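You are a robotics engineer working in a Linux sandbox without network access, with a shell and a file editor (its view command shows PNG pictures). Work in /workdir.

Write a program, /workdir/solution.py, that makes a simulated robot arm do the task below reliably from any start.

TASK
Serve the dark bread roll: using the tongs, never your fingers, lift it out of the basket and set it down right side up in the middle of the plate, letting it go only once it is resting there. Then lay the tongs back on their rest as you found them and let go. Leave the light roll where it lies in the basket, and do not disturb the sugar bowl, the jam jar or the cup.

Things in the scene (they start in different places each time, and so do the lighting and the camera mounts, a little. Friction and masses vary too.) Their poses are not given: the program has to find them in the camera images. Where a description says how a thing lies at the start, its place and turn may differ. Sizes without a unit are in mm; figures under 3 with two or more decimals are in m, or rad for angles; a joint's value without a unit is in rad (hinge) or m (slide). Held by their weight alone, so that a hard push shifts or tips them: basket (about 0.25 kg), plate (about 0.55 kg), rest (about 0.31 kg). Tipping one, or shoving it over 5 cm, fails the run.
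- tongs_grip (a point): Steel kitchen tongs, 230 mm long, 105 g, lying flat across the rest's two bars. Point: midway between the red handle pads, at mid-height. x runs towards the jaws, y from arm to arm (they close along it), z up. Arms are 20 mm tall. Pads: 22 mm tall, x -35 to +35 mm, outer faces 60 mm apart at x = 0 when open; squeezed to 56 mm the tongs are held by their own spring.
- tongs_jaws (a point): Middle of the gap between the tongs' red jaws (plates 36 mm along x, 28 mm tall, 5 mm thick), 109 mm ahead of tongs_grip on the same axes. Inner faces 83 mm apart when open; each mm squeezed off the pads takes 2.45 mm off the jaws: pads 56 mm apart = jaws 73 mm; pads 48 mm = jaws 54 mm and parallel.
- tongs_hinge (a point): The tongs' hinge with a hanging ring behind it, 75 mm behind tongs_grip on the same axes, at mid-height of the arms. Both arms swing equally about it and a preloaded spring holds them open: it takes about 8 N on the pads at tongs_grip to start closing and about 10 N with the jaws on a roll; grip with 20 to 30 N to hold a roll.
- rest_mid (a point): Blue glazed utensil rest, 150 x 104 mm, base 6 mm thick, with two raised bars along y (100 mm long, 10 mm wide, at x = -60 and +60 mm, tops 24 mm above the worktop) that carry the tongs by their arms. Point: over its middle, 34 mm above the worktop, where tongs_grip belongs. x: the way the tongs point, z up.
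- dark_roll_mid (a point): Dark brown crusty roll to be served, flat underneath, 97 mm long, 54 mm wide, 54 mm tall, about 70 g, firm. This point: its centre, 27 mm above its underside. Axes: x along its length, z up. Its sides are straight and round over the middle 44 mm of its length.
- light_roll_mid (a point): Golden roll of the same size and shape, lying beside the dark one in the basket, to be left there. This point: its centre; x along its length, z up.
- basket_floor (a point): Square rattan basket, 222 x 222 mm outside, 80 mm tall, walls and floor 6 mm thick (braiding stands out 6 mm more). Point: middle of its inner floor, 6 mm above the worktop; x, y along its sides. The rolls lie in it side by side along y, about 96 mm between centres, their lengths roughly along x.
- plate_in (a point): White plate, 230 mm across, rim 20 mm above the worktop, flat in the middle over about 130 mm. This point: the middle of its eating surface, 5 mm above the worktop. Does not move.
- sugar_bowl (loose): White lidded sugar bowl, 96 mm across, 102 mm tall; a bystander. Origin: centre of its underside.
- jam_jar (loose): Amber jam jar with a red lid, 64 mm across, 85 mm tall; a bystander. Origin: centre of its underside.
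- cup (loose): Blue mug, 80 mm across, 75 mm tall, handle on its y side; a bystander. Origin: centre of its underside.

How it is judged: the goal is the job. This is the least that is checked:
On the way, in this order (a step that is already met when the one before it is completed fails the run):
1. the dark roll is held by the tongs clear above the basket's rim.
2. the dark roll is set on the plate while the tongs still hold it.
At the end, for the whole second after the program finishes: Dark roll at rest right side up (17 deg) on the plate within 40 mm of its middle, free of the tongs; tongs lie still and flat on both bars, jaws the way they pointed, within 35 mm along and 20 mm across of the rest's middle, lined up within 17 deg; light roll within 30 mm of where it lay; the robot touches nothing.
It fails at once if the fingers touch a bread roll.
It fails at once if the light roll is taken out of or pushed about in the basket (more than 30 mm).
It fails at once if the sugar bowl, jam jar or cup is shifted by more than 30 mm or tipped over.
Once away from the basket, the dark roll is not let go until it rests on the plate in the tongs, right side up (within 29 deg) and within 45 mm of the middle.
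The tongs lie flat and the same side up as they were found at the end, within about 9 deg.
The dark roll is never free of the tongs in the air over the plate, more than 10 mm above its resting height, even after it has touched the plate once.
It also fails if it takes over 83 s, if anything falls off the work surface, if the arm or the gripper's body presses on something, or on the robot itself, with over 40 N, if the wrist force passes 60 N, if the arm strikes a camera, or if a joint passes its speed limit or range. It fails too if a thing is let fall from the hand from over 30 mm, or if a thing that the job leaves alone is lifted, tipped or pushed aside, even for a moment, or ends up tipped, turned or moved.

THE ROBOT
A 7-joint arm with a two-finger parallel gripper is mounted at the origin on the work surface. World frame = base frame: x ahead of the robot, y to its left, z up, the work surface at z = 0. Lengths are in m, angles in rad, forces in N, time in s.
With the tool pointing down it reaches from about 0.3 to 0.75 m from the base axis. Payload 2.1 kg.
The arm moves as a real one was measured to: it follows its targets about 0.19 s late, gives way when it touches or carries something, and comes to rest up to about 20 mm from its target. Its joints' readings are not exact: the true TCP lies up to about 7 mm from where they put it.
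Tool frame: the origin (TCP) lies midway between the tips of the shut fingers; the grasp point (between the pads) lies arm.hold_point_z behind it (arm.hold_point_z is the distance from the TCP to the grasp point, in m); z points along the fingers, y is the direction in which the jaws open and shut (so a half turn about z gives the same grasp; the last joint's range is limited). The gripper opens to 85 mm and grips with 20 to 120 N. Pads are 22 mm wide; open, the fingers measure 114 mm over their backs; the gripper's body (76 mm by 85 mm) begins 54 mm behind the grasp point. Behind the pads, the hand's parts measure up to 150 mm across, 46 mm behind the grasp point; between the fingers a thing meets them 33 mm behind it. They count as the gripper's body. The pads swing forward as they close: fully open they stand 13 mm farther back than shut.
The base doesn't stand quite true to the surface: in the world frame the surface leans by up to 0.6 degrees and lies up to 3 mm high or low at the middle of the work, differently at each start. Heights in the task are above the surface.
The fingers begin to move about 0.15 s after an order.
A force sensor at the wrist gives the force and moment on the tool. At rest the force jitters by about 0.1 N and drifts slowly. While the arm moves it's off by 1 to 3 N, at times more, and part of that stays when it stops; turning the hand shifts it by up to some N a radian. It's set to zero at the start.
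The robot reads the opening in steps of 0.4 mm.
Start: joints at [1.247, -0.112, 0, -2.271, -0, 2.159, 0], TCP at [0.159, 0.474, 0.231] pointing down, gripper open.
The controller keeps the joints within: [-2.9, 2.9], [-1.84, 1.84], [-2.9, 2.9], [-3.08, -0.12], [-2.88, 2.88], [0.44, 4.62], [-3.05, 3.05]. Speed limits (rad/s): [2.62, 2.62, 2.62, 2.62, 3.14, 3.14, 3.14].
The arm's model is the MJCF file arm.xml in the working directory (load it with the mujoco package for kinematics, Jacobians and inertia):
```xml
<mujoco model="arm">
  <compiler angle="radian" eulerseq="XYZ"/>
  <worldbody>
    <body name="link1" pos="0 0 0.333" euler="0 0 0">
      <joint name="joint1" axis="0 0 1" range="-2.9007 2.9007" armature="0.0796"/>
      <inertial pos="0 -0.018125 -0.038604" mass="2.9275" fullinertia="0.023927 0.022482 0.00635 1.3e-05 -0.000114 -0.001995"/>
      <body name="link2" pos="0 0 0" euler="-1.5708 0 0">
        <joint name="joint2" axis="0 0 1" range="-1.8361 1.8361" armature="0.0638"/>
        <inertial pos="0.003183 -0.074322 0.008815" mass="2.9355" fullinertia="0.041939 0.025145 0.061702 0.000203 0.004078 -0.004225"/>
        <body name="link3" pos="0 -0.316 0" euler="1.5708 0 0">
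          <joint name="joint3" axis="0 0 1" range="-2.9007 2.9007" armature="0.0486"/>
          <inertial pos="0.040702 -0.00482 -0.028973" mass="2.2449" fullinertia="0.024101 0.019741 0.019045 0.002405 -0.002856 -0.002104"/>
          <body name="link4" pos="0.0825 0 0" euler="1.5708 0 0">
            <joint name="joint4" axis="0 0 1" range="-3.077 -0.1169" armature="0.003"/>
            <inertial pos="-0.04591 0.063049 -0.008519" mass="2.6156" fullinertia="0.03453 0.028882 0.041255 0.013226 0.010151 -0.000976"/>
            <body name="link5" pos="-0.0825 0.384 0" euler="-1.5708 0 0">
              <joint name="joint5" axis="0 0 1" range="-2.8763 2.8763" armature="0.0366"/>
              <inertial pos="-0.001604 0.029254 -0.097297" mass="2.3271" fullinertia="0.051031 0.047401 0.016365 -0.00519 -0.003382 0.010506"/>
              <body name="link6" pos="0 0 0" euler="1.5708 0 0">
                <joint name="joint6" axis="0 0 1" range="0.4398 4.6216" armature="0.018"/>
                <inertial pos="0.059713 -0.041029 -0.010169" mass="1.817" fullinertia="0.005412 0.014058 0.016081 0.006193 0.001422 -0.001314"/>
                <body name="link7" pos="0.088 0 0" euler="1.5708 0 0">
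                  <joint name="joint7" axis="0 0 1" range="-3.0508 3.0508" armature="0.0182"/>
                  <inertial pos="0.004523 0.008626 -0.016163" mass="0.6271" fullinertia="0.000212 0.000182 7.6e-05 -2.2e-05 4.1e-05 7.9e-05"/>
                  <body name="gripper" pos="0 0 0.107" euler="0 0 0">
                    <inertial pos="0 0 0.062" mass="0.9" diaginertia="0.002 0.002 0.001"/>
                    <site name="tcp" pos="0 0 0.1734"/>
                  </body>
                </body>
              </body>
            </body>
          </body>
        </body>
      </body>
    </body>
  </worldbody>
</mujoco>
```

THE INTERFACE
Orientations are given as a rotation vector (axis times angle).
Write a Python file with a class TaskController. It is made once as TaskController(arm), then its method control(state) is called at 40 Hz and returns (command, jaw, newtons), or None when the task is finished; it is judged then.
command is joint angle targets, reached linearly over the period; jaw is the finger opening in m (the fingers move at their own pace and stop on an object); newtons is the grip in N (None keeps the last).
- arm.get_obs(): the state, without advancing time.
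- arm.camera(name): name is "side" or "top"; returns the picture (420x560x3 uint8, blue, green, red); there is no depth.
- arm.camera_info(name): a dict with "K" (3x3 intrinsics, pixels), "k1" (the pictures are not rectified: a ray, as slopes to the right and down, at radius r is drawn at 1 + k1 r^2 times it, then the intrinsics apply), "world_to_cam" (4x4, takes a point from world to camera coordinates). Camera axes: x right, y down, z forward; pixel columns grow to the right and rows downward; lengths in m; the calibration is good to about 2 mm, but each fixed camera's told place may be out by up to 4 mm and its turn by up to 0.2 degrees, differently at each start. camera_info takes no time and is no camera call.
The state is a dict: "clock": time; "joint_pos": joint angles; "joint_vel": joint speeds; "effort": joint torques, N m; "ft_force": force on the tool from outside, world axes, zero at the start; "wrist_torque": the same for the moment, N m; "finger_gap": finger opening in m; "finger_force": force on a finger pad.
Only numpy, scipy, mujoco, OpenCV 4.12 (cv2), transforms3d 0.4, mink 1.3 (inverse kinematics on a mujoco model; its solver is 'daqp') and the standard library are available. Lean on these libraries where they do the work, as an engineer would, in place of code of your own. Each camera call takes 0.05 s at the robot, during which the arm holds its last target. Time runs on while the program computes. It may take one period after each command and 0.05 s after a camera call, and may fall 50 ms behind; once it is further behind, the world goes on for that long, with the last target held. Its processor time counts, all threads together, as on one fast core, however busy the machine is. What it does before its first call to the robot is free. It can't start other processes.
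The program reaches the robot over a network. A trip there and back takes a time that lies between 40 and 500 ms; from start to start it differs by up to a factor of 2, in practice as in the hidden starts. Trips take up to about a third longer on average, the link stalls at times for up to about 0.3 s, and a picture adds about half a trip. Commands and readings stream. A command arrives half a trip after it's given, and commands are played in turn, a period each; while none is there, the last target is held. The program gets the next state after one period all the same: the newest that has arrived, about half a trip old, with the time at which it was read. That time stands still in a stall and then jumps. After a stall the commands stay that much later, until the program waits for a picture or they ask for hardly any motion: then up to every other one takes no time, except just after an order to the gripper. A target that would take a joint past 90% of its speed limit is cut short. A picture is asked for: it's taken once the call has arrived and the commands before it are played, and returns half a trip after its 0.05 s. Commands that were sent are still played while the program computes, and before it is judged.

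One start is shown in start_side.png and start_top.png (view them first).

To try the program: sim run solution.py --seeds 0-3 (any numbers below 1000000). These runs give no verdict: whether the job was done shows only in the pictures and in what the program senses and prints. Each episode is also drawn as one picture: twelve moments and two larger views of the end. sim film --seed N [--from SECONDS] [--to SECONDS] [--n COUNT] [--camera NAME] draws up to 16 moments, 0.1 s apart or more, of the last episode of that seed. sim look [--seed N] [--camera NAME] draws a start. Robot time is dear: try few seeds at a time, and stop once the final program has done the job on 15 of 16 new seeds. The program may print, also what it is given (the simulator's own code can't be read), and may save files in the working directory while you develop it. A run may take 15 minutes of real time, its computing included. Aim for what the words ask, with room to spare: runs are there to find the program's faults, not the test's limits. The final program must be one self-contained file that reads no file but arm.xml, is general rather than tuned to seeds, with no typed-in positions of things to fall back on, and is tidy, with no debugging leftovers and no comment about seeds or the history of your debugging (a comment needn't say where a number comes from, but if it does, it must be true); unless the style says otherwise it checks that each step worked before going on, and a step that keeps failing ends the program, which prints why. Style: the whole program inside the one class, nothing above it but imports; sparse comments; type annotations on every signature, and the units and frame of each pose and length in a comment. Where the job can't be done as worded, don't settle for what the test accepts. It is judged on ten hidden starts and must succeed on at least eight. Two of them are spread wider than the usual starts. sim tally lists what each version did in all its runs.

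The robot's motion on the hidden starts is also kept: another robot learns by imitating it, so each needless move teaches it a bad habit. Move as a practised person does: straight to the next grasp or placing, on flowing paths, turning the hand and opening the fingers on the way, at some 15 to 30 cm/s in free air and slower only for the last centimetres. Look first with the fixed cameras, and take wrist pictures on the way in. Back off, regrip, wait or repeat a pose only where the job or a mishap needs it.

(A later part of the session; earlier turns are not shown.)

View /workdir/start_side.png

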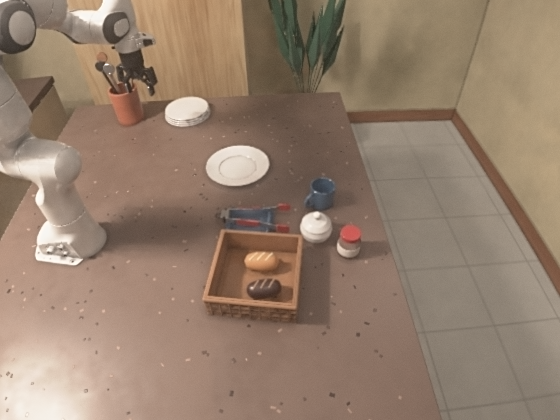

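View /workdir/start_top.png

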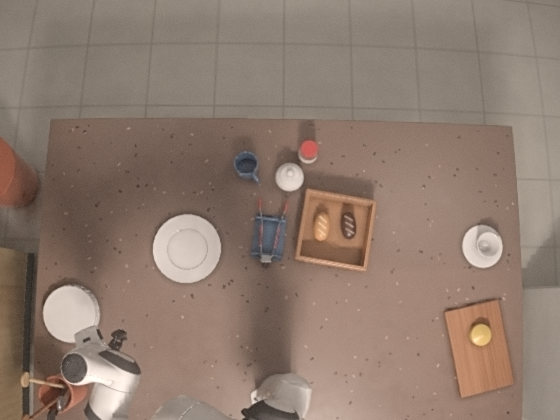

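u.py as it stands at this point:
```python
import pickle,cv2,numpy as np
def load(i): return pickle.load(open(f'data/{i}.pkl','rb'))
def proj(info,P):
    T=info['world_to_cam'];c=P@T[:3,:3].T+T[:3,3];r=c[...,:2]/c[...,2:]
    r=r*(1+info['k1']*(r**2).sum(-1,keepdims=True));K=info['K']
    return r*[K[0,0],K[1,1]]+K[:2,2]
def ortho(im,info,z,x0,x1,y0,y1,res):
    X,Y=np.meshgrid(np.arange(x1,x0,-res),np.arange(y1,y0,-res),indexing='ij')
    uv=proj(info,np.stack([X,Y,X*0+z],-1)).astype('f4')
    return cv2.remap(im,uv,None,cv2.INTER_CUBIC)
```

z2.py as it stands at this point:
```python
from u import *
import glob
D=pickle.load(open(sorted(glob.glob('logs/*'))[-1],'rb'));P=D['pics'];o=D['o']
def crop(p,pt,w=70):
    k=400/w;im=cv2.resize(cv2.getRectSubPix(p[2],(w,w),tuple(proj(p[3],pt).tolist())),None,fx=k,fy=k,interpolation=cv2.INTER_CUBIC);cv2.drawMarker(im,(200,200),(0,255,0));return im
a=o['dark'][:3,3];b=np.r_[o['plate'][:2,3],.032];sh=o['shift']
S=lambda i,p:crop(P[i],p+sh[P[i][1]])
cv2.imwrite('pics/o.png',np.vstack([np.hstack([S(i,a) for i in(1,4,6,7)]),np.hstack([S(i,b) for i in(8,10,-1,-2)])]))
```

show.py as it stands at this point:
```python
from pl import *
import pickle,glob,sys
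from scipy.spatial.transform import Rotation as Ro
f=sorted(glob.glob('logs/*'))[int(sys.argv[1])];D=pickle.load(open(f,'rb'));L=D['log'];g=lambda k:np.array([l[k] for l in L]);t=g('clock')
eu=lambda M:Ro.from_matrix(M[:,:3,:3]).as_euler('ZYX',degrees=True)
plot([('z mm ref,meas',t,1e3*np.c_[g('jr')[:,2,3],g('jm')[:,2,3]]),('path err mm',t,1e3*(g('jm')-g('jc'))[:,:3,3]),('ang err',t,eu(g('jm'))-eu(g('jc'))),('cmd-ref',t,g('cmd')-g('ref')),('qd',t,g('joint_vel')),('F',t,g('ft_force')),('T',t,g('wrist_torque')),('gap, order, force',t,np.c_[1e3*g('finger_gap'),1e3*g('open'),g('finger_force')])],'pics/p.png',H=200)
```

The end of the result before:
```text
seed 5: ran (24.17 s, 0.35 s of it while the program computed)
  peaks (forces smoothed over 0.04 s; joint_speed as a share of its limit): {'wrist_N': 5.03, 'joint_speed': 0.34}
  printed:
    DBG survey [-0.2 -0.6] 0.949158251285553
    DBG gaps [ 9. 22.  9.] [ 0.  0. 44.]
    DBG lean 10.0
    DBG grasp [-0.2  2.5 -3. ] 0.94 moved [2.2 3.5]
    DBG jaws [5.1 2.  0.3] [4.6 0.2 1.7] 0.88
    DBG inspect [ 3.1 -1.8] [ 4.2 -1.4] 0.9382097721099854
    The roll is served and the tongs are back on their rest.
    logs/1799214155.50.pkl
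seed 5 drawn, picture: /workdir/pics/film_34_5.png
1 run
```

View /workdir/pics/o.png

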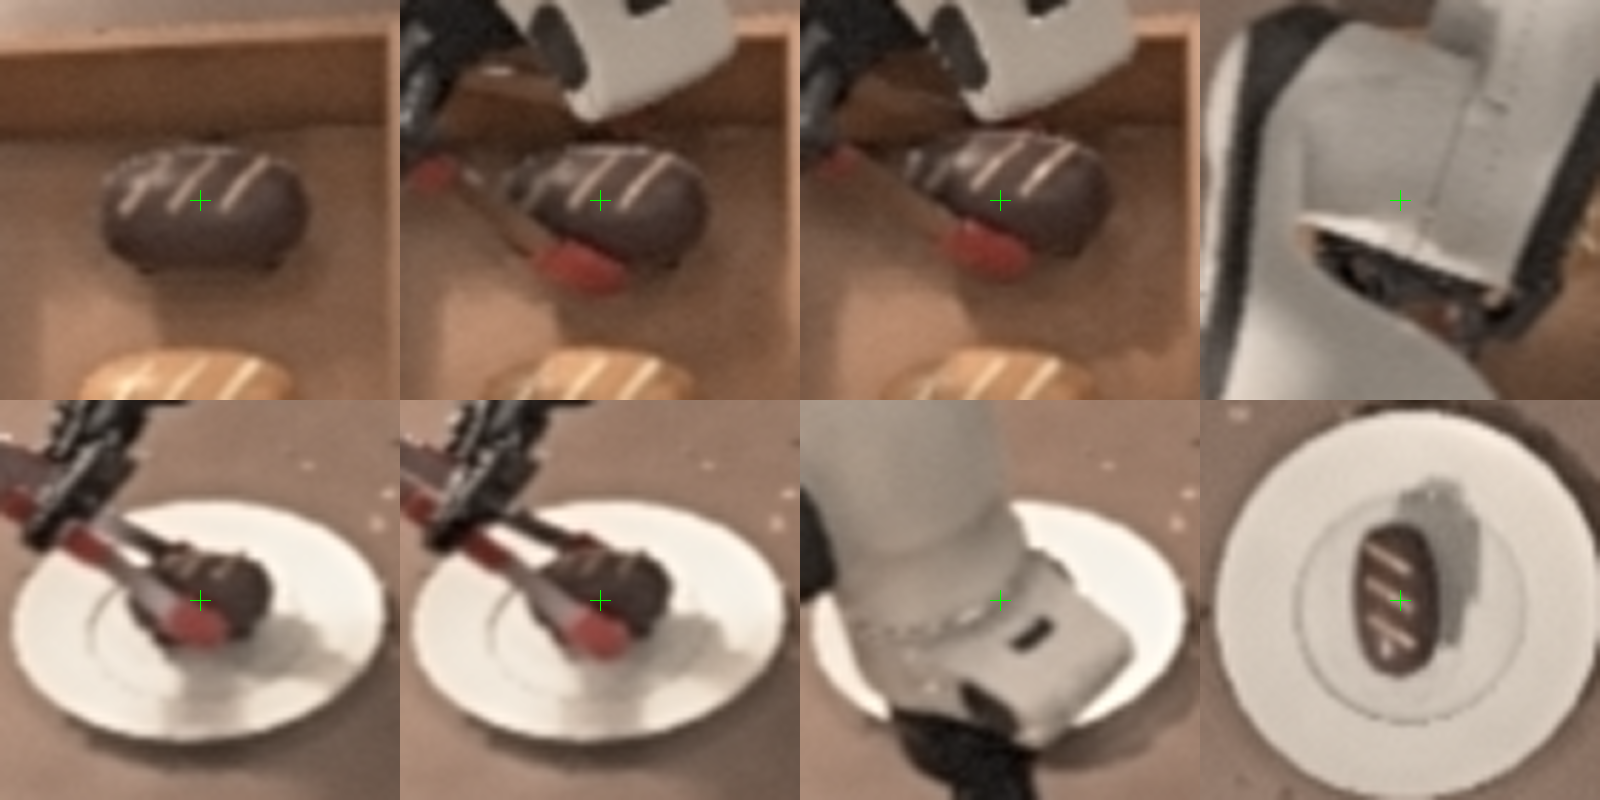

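```bash
cd /workdir; cp dev.py dev2.py; cat >> dev2.py <<'E'
_B2=TaskController
class TaskController(_B2):
    def _set_fingers(s,o):
        if o==s.SQUEEZE: s.arm.camera('side')
        yield from super()._set_fingers(o)
        if o==s.SQUEEZE: s.arm.camera('side')
E
for s in 1 9 20 22; do sim run dev2.py --seeds $s-$s | grep -v -e drawn -e '^1 run' -e printed; done; cat > z2.py <<'E'
from u import *
import glob
rows=[]
for f in sorted(glob.glob('logs/*'))[-4:]:
  D=pickle.load(open(f,'rb'));P=D['pics'];o=D['o']
  def crop(p,pt,w=60):
    k=330/w;im=cv2.resize(cv2.getRectSubPix(p[2],(w,w),tuple(proj(p[3],pt).tolist())),None,fx=k,fy=k,interpolation=cv2.INTER_CUBIC);cv2.drawMarker(im,(165,165),(0,255,0));return im
  a=o['dark'][:3,3];b=np.r_[o['plate'][:2,3],.032];sh=o['shift']
  S=lambda i,p,w=60:crop(P[i],p+sh[P[i][1]],w)
  rows.append(np.hstack([S(i,a) for i in(1,4,5)]+[S(3,D['log'][P[3][0]]['jr'][:3,3],90),S(-2,b,76)]))
cv2.imwrite('pics/o.png',np.vstack(rows))
E
python z2.py
```

View /workdir/pics/o.png

```text
seed 1: ran (22.62 s, 0.51 s of it while the program computed)
  peaks (forces smoothed over 0.04 s; joint_speed as a share of its limit): {'wrist_N': 5.68, 'joint_speed': 0.35}
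    DBG survey [  3.5 -12.8] 0.936881422996521
    DBG gaps [11. 18.  7.] [ 2.  3. 44.]
    DBG lean 10.0
    DBG grasp [-0.3  4.9 -1.9] 0.94 moved [2.1 5. ]
    DBG jaws [7.3 7.5 3.3] [6.8 4.6 5. ] 0.76
    DBG inspect [-4.6 -1. ] [ 4.6 -1.5] 0.9358931183815002
    The roll is served and the tongs are back on their rest.
    logs/1799214210.64.pkl
seed 9: ran (37.73 s, 0.57 s of it while the program computed)
  peaks (forces smoothed over 0.04 s; joint_speed as a share of its limit): {'wrist_N': 5.27, 'joint_speed': 0.46}
    DBG survey [-9.7 -0.2] 0.9583243131637573
    DBG gaps [11. 24.  7.] [ 2.  3. 44.]
    DBG lean 16.0
    DBG grasp [-0.2 -1.1 -4.1] 0.96 moved [ 2.2 -0.5]
    DBG jaws [5.5 3.9 2. ] [4.5 0.6 4.7] 0.57
    Taking the tongs back: the roll slipped from the tongs.
    DBG gaps [21. 21.  9.] [ 0.  0. 44.]
    DBG lean 24.000000000000004
    DBG grasp [ 2.7 -1.5 -2.3] 0.96 moved [ 6.4 -0.4]
    DBG jaws [5.3 5.  2.9] [4.2 1.1 5.9] 0.85
    DBG inspect [6.5 0.4] [4.7 0.4] 0.9526540637016296
    The roll is served and the tongs are back on their rest.
    logs/1799214260.34.pkl
seed 20: ran (22.42 s, 0.32 s of it while the program computed)
  peaks (forces smoothed over 0.04 s; joint_speed as a share of its limit): {'wrist_N': 5.94, 'joint_speed': 0.47}
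    DBG survey [ 1.4 -2.5] 0.9260261058807373
    DBG gaps [ 9. 27.  9.] [ 0.  0. 44.]
    DBG lean 12.000000000000002
    DBG grasp [ -0.1 -10.7  -2.8] 0.95 moved [  2.5 -11.3]
    DBG jaws [1.3 5.6 3.1] [0.8 1.7 6. ] 0.72
    DBG inspect [12.1  1.4] [ 3.8 -0.5] 0.9202358722686768
    The roll is served and the tongs are back on their rest.
    logs/1799214297.80.pkl
seed 22: ran (21.78 s, 0.42 s of it while the program computed)
  peaks (forces smoothed over 0.04 s; joint_speed as a share of its limit): {'wrist_N': 5.19, 'joint_speed': 0.46}
    DBG survey [-2.3 -1.7] 0.9691857695579529
    DBG gaps [8. 8. 7.] [ 2.  6. 44.]
    DBG lean 10.0
    DBG grasp [-0.1 -1.7 -3.9] 0.97 moved [ 2.3 -1. ]
    DBG jaws [-1.3  3.6  2.5] [-0.6  1.   4.1] 0.58
    DBG inspect [6.1 5.7] [4.6 0.4] 0.9705905914306641
    The roll is served and the tongs are back on their rest.
    logs/1799214333.91.pkl
```

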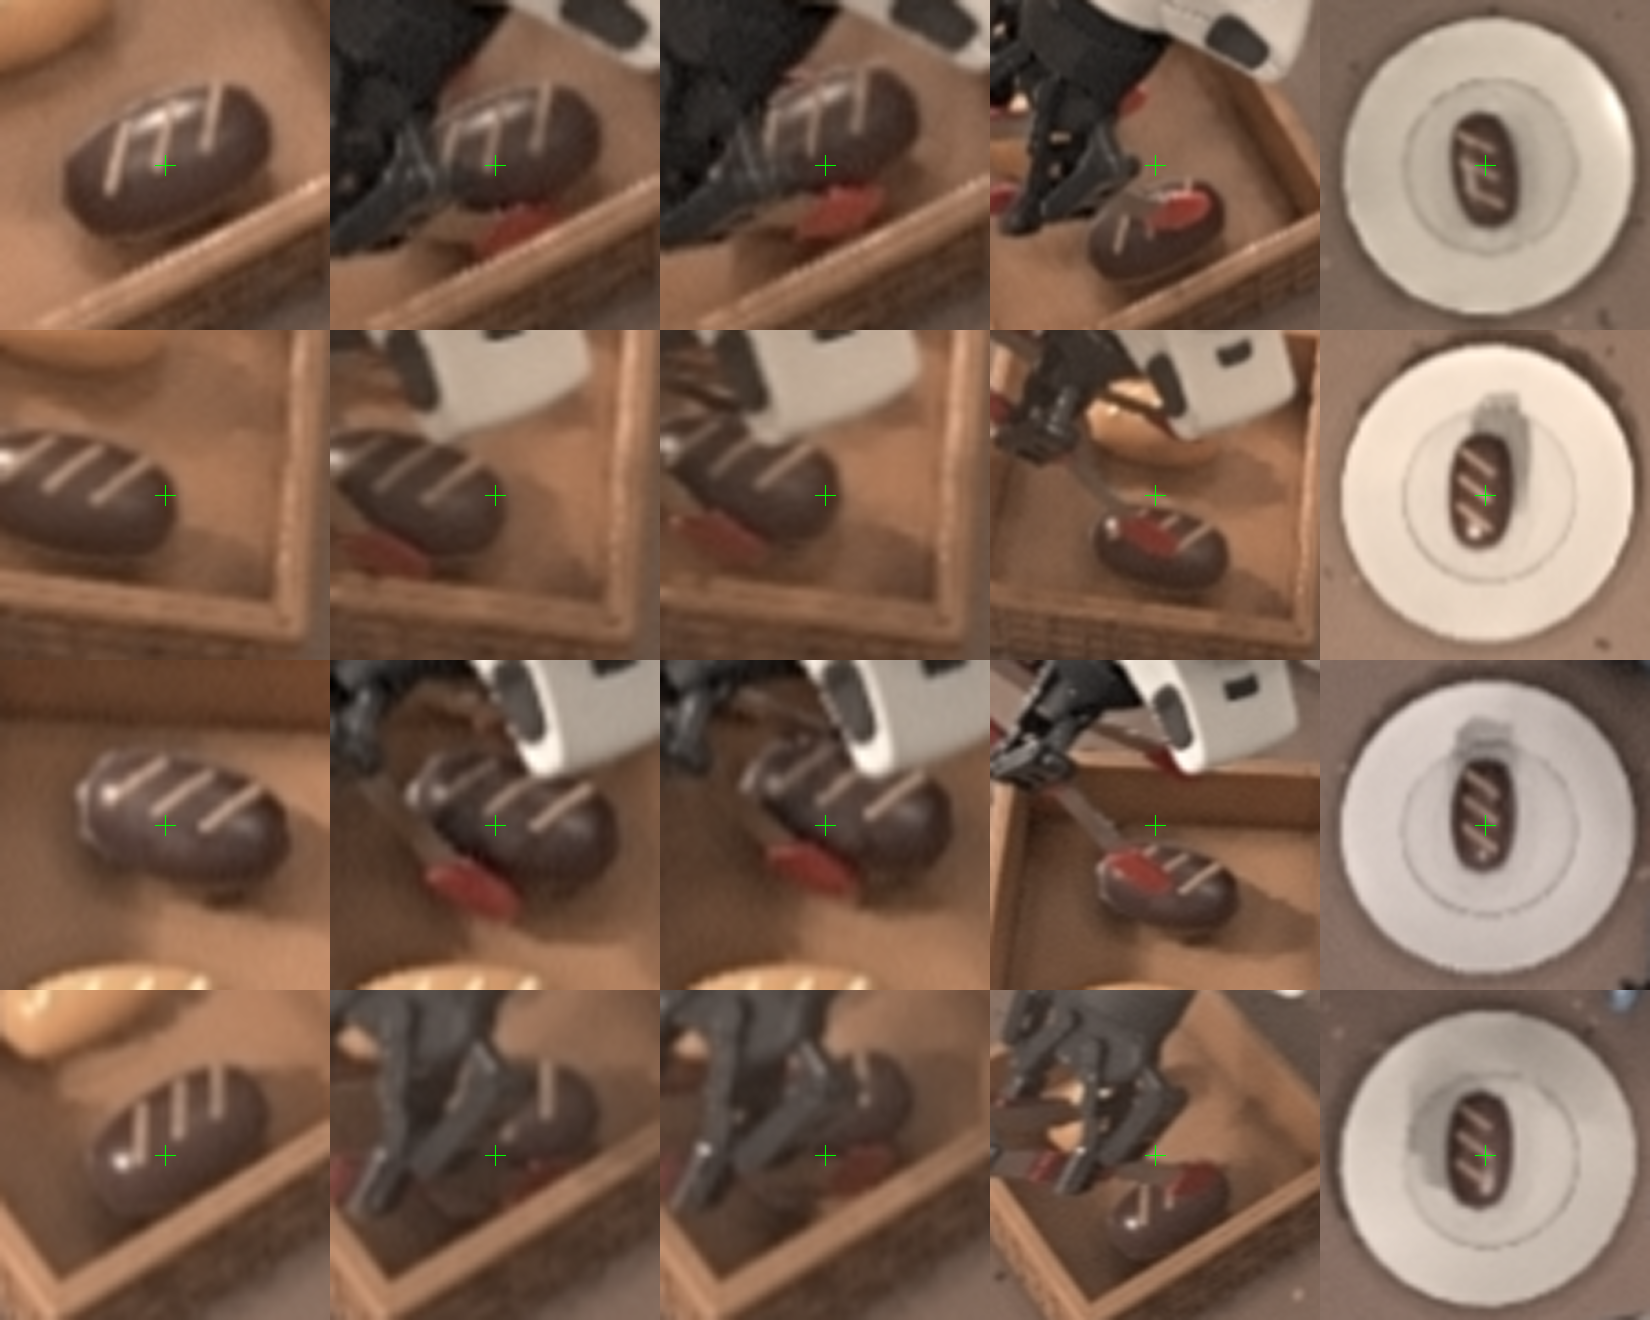

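```bash
cd /workdir; python show.py -3; sim film --seed 9 --from 10.2 --to 12.6 --n 16; sim tally | tail -3
```

View /workdir/pics/p.png

```text
picture: /workdir/pics/part_1_9.png
version 6, dev2.py: 1 runs, on seeds 5; peak wrist force 5 N, highest fall 2 mm, largest shift of a thing to be left alone 0 mm
version 7, dev2.py: 4 runs, on seeds 1,9,20,22; peak wrist force 6 N, highest fall 7 mm, largest shift of a thing to be left alone 0 mm
The program as it stands hasn't run.
```

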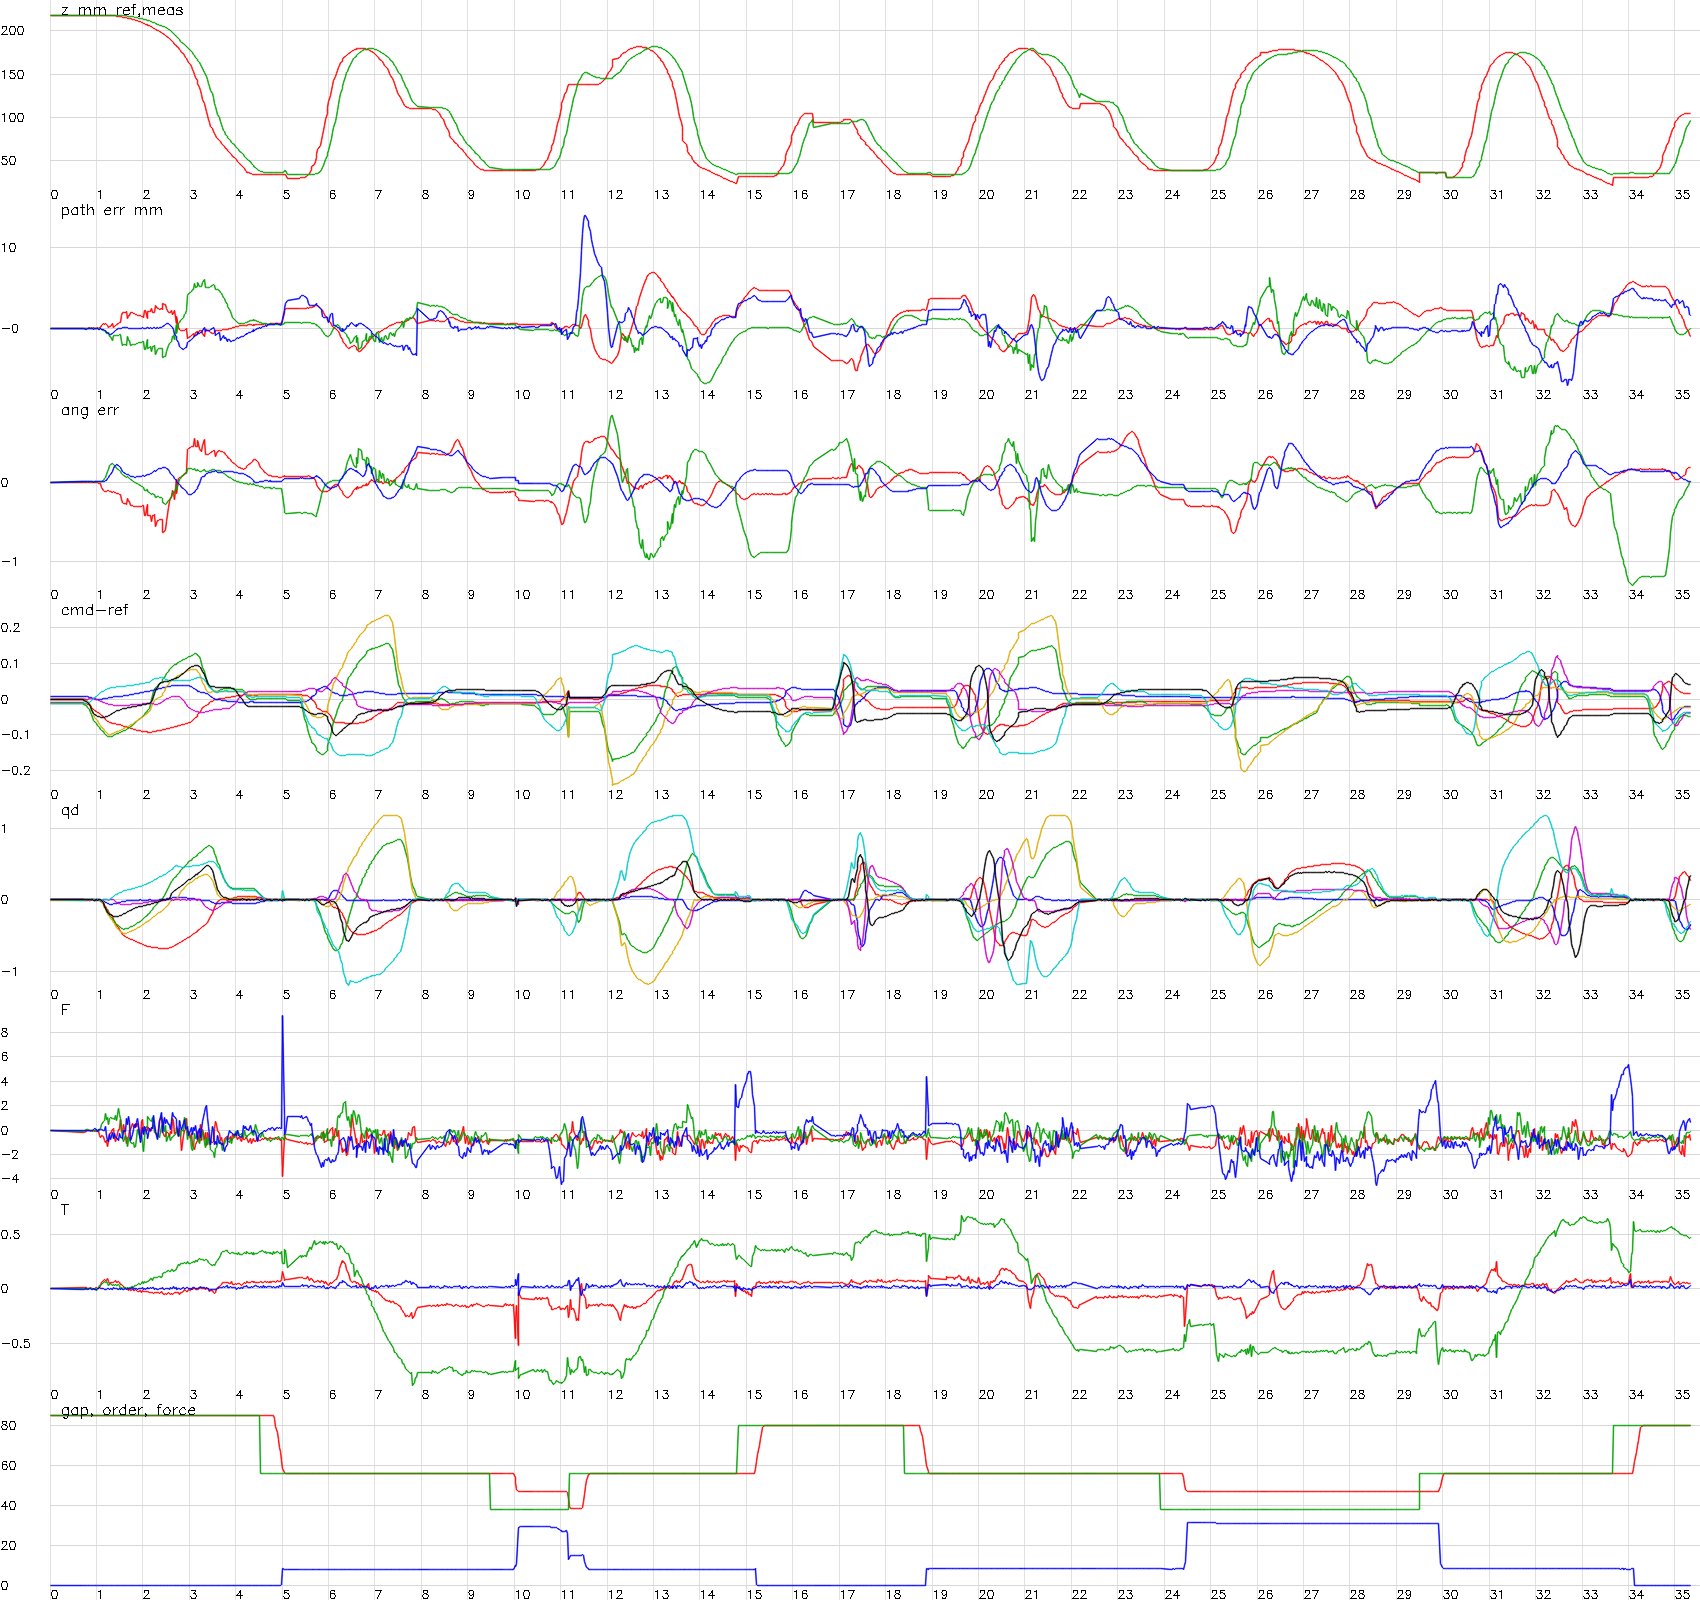

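View /workdir/pics/part_1_9.png

```bash
cd /workdir; cat > b.py <<'E'
import pickle,glob,numpy as np
np.set_printoptions(precision=2,suppress=True,linewidth=170)
fs=sorted(glob.glob('logs/*'))
L=pickle.load(open(fs[-3],'rb'))['log']
for l in L:
    if 9.9<l['clock']<10.1 or 10.6<l['clock']<11.25: print(round(l['clock'],2),round(l['jm'][2,3]*1e3,1),round(l['finger_gap']*1e3,1),round(l['finger_force'],1),l['ft_force'],l['wrist_torque'])
for f in sorted(glob.glob('logs0/*'))+fs:
    L=pickle.load(open(f,'rb'))['log'];ff=np.array([l['finger_force'] for l in L]);h=np.where(ff>20)[0];print(ff[h[3::12]].round(1))
E
python b.py
```

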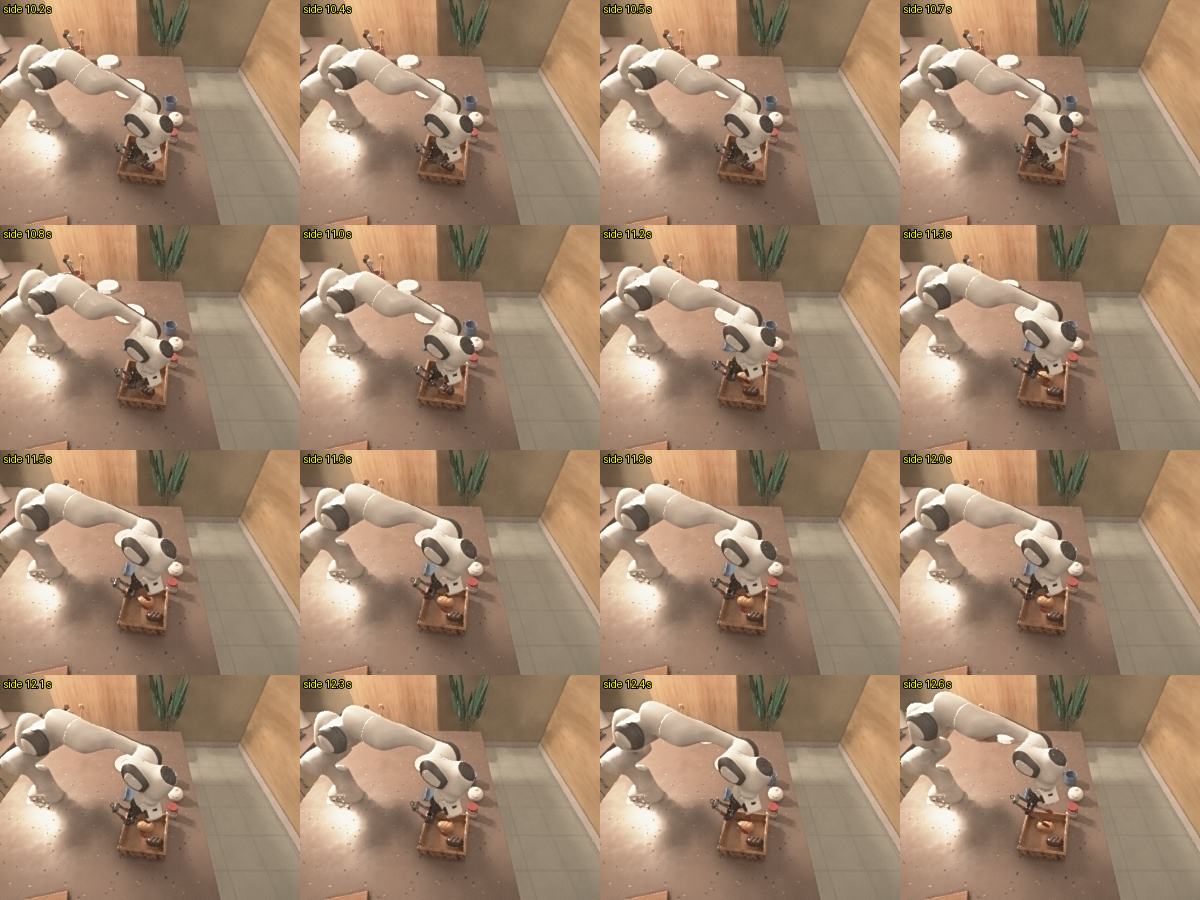

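```text
9.91 39.8 56.0 7.9 [-0.77 -0.83 -1.19] [-0.14 -0.76  0.01]
9.93 39.8 56.0 7.9 [-0.79 -0.79 -1.1 ] [-0.14 -0.76  0.02]
9.95 39.8 56.0 7.9 [-0.8  -0.79 -1.18] [-0.15 -0.75  0.03]
9.98 39.8 56.0 7.9 [-0.89 -0.72 -1.16] [-0.15 -0.76  0.02]
10.02 39.8 53.8 9.7 [-1.03 -1.3  -1.52] [-0.45 -0.66  0.04]
10.03 39.9 51.5 9.1 [-0.86 -1.49 -1.25] [-0.31 -0.75  0.09]
10.06 39.8 47.8 10.8 [-1.09 -1.01 -0.82] [-0.15 -0.74  0.03]
10.08 39.8 47.0 28.7 [-1.3 -1.9 -0.8] [-0.52 -0.72  0.14]
10.61 39.8 47.0 29.3 [-0.91 -0.57 -0.74] [-0.08 -0.76  0.02]
10.63 39.8 47.0 29.3 [-0.96 -0.62 -0.79] [-0.08 -0.75  0.01]
10.66 39.8 47.0 29.3 [-0.93 -0.72 -0.9 ] [-0.09 -0.74  0.01]
10.68 39.8 47.0 29.3 [-0.88 -0.66 -0.77] [-0.09 -0.76  0.02]
10.72 39.8 47.0 29.3 [-0.98 -0.62 -0.79] [-0.08 -0.76  0.03]
10.73 39.8 47.0 29.3 [-0.83 -0.67 -1.19] [-0.11 -0.79  0.01]
10.76 39.9 47.0 29.2 [-0.76 -0.88 -1.69] [-0.15 -0.84  0.01]
10.79 40.4 47.0 29.1 [-1.09 -0.91 -2.79] [-0.16 -0.84  0.02]
10.81 40.8 47.0 29.1 [-0.7  -0.63 -3.15] [-0.19 -0.85  0.03]
10.84 41.9 47.0 29.1 [-0.58 -0.79 -3.  ] [-0.19 -0.88  0.02]
10.87 43.3 47.0 29.0 [-0.42 -0.94 -3.06] [-0.18 -0.87  0.01]
10.89 45.1 47.0 28.9 [-0.38 -0.88 -3.65] [-0.18 -0.86  0.02]
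10.92 47.5 47.0 28.7 [-0.34 -0.96 -4.01] [-0.18 -0.84  0.02]
10.94 50.2 47.0 28.4 [-0.44 -0.88 -3.9 ] [-0.17 -0.85  0.02]
10.97 53.5 47.0 28.1 [-0.83 -0.57 -2.99] [-0.16 -0.86  0.02]
10.99 57.2 47.0 27.6 [-0.6  -0.32 -3.84] [-0.19 -0.86  0.01]
11.02 61.4 47.0 27.1 [-1.02 -0.29 -4.48] [-0.19 -0.86  0.02]
11.03 62.8 47.0 26.9 [-1.17 -0.3  -4.27] [-0.18 -0.87  0.01]
11.05 67.5 47.0 26.8 [-1.28  0.13 -4.19] [-0.18 -0.85  0.02]
11.09 76.2 47.0 26.7 [-1.42  0.56 -2.34] [-0.18 -0.84  0.03]
11.12 81.8 47.0 27.2 [-1.56 -0.01 -2.04] [-0.16 -0.79  0.03]
11.14 87.6 46.2 26.1 [-1.6  -0.79 -1.5 ] [-0.15 -0.63  0.03]
11.17 93.8 43.2 12.7 [-1.44 -1.32 -1.01] [-0.26 -0.71  0.08]
11.19 100.1 39.5 14.0 [-0.39 -1.13 -1.22] [-0.21 -0.72  0.08]
11.22 106.3 38.4 14.7 [-0.21 -0.51 -2.17] [-0.1  -0.79 -0.01]
11.23 110.4 38.4 14.7 [-0.17 -0.89 -1.68] [-0.18 -0.74  0.03]
[29.3 29.3 29.2 29.3 29.3 29.3 29.3 29.3 29.3 29.3 29.3 29.2 29.2 29.2 29.2 29.8]
[31.8 31.8 31.7 31.7 31.7 31.7 31.7 31.7 31.7 31.7 31.7 31.7 31.7 31.6 31.3]
[27.7 27.7 27.6 27.6 27.7 27.7 27.6 27.6 27.7 27.7 27.7 27.6 27.6 27.6 27.6 27.6 28.8 29.6]
[29.1 29.1 28.8 28.8 28.8 28.8 28.8 28.8 28.9 28.9 28.9 28.9 28.9 28.8 28.6]
[31.5 31.5 31.4 31.4 31.4 31.4 31.4 31.4 31.4 31.4 31.4 31.4 32.1 32. ]
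[28.7 28.8 28.6 28.6 28.7 28.7 28.7 28.7 28.7 28.6 28.6 28.6 28.6 28.6 29.2]
[32.2 32.2 32.1 32.1 32.1 32.1 32.1 32.1 32.1 32.1 32.1 32.1 32.1 32.2 32.  32.4]
[28.7 28.7 28.5 28.5 28.5 28.5 28.5 28.5 28.5 28.5 28.6 28.6 28.6 28.6 28.5]
[28.7 28.7 28.5 28.5 28.5 28.5 28.5 28.5 28.5 28.5 28.6 28.6 28.6 28.6 28.6 28.6 28.7]
[29.3 29.3 27.6 31.3 31.1 30.9 30.9 30.9 30.9 30.9 30.9 30.9 30.9 30.9 30.9 30.9 30.9 30.9 30.9 30.9 30.9]
[32.4 32.3 32.1 32.1 32.1 32.1 32.1 32.1 32.1 32.1 32.1 32.1 32.1 32.1 32.1 32.5]
[29.2 29.2 29.  29.  29.1 29.1 29.1 29.1 29.1 29.1 29.1 29.1 29.1 29.1 29.1 29. ]
```

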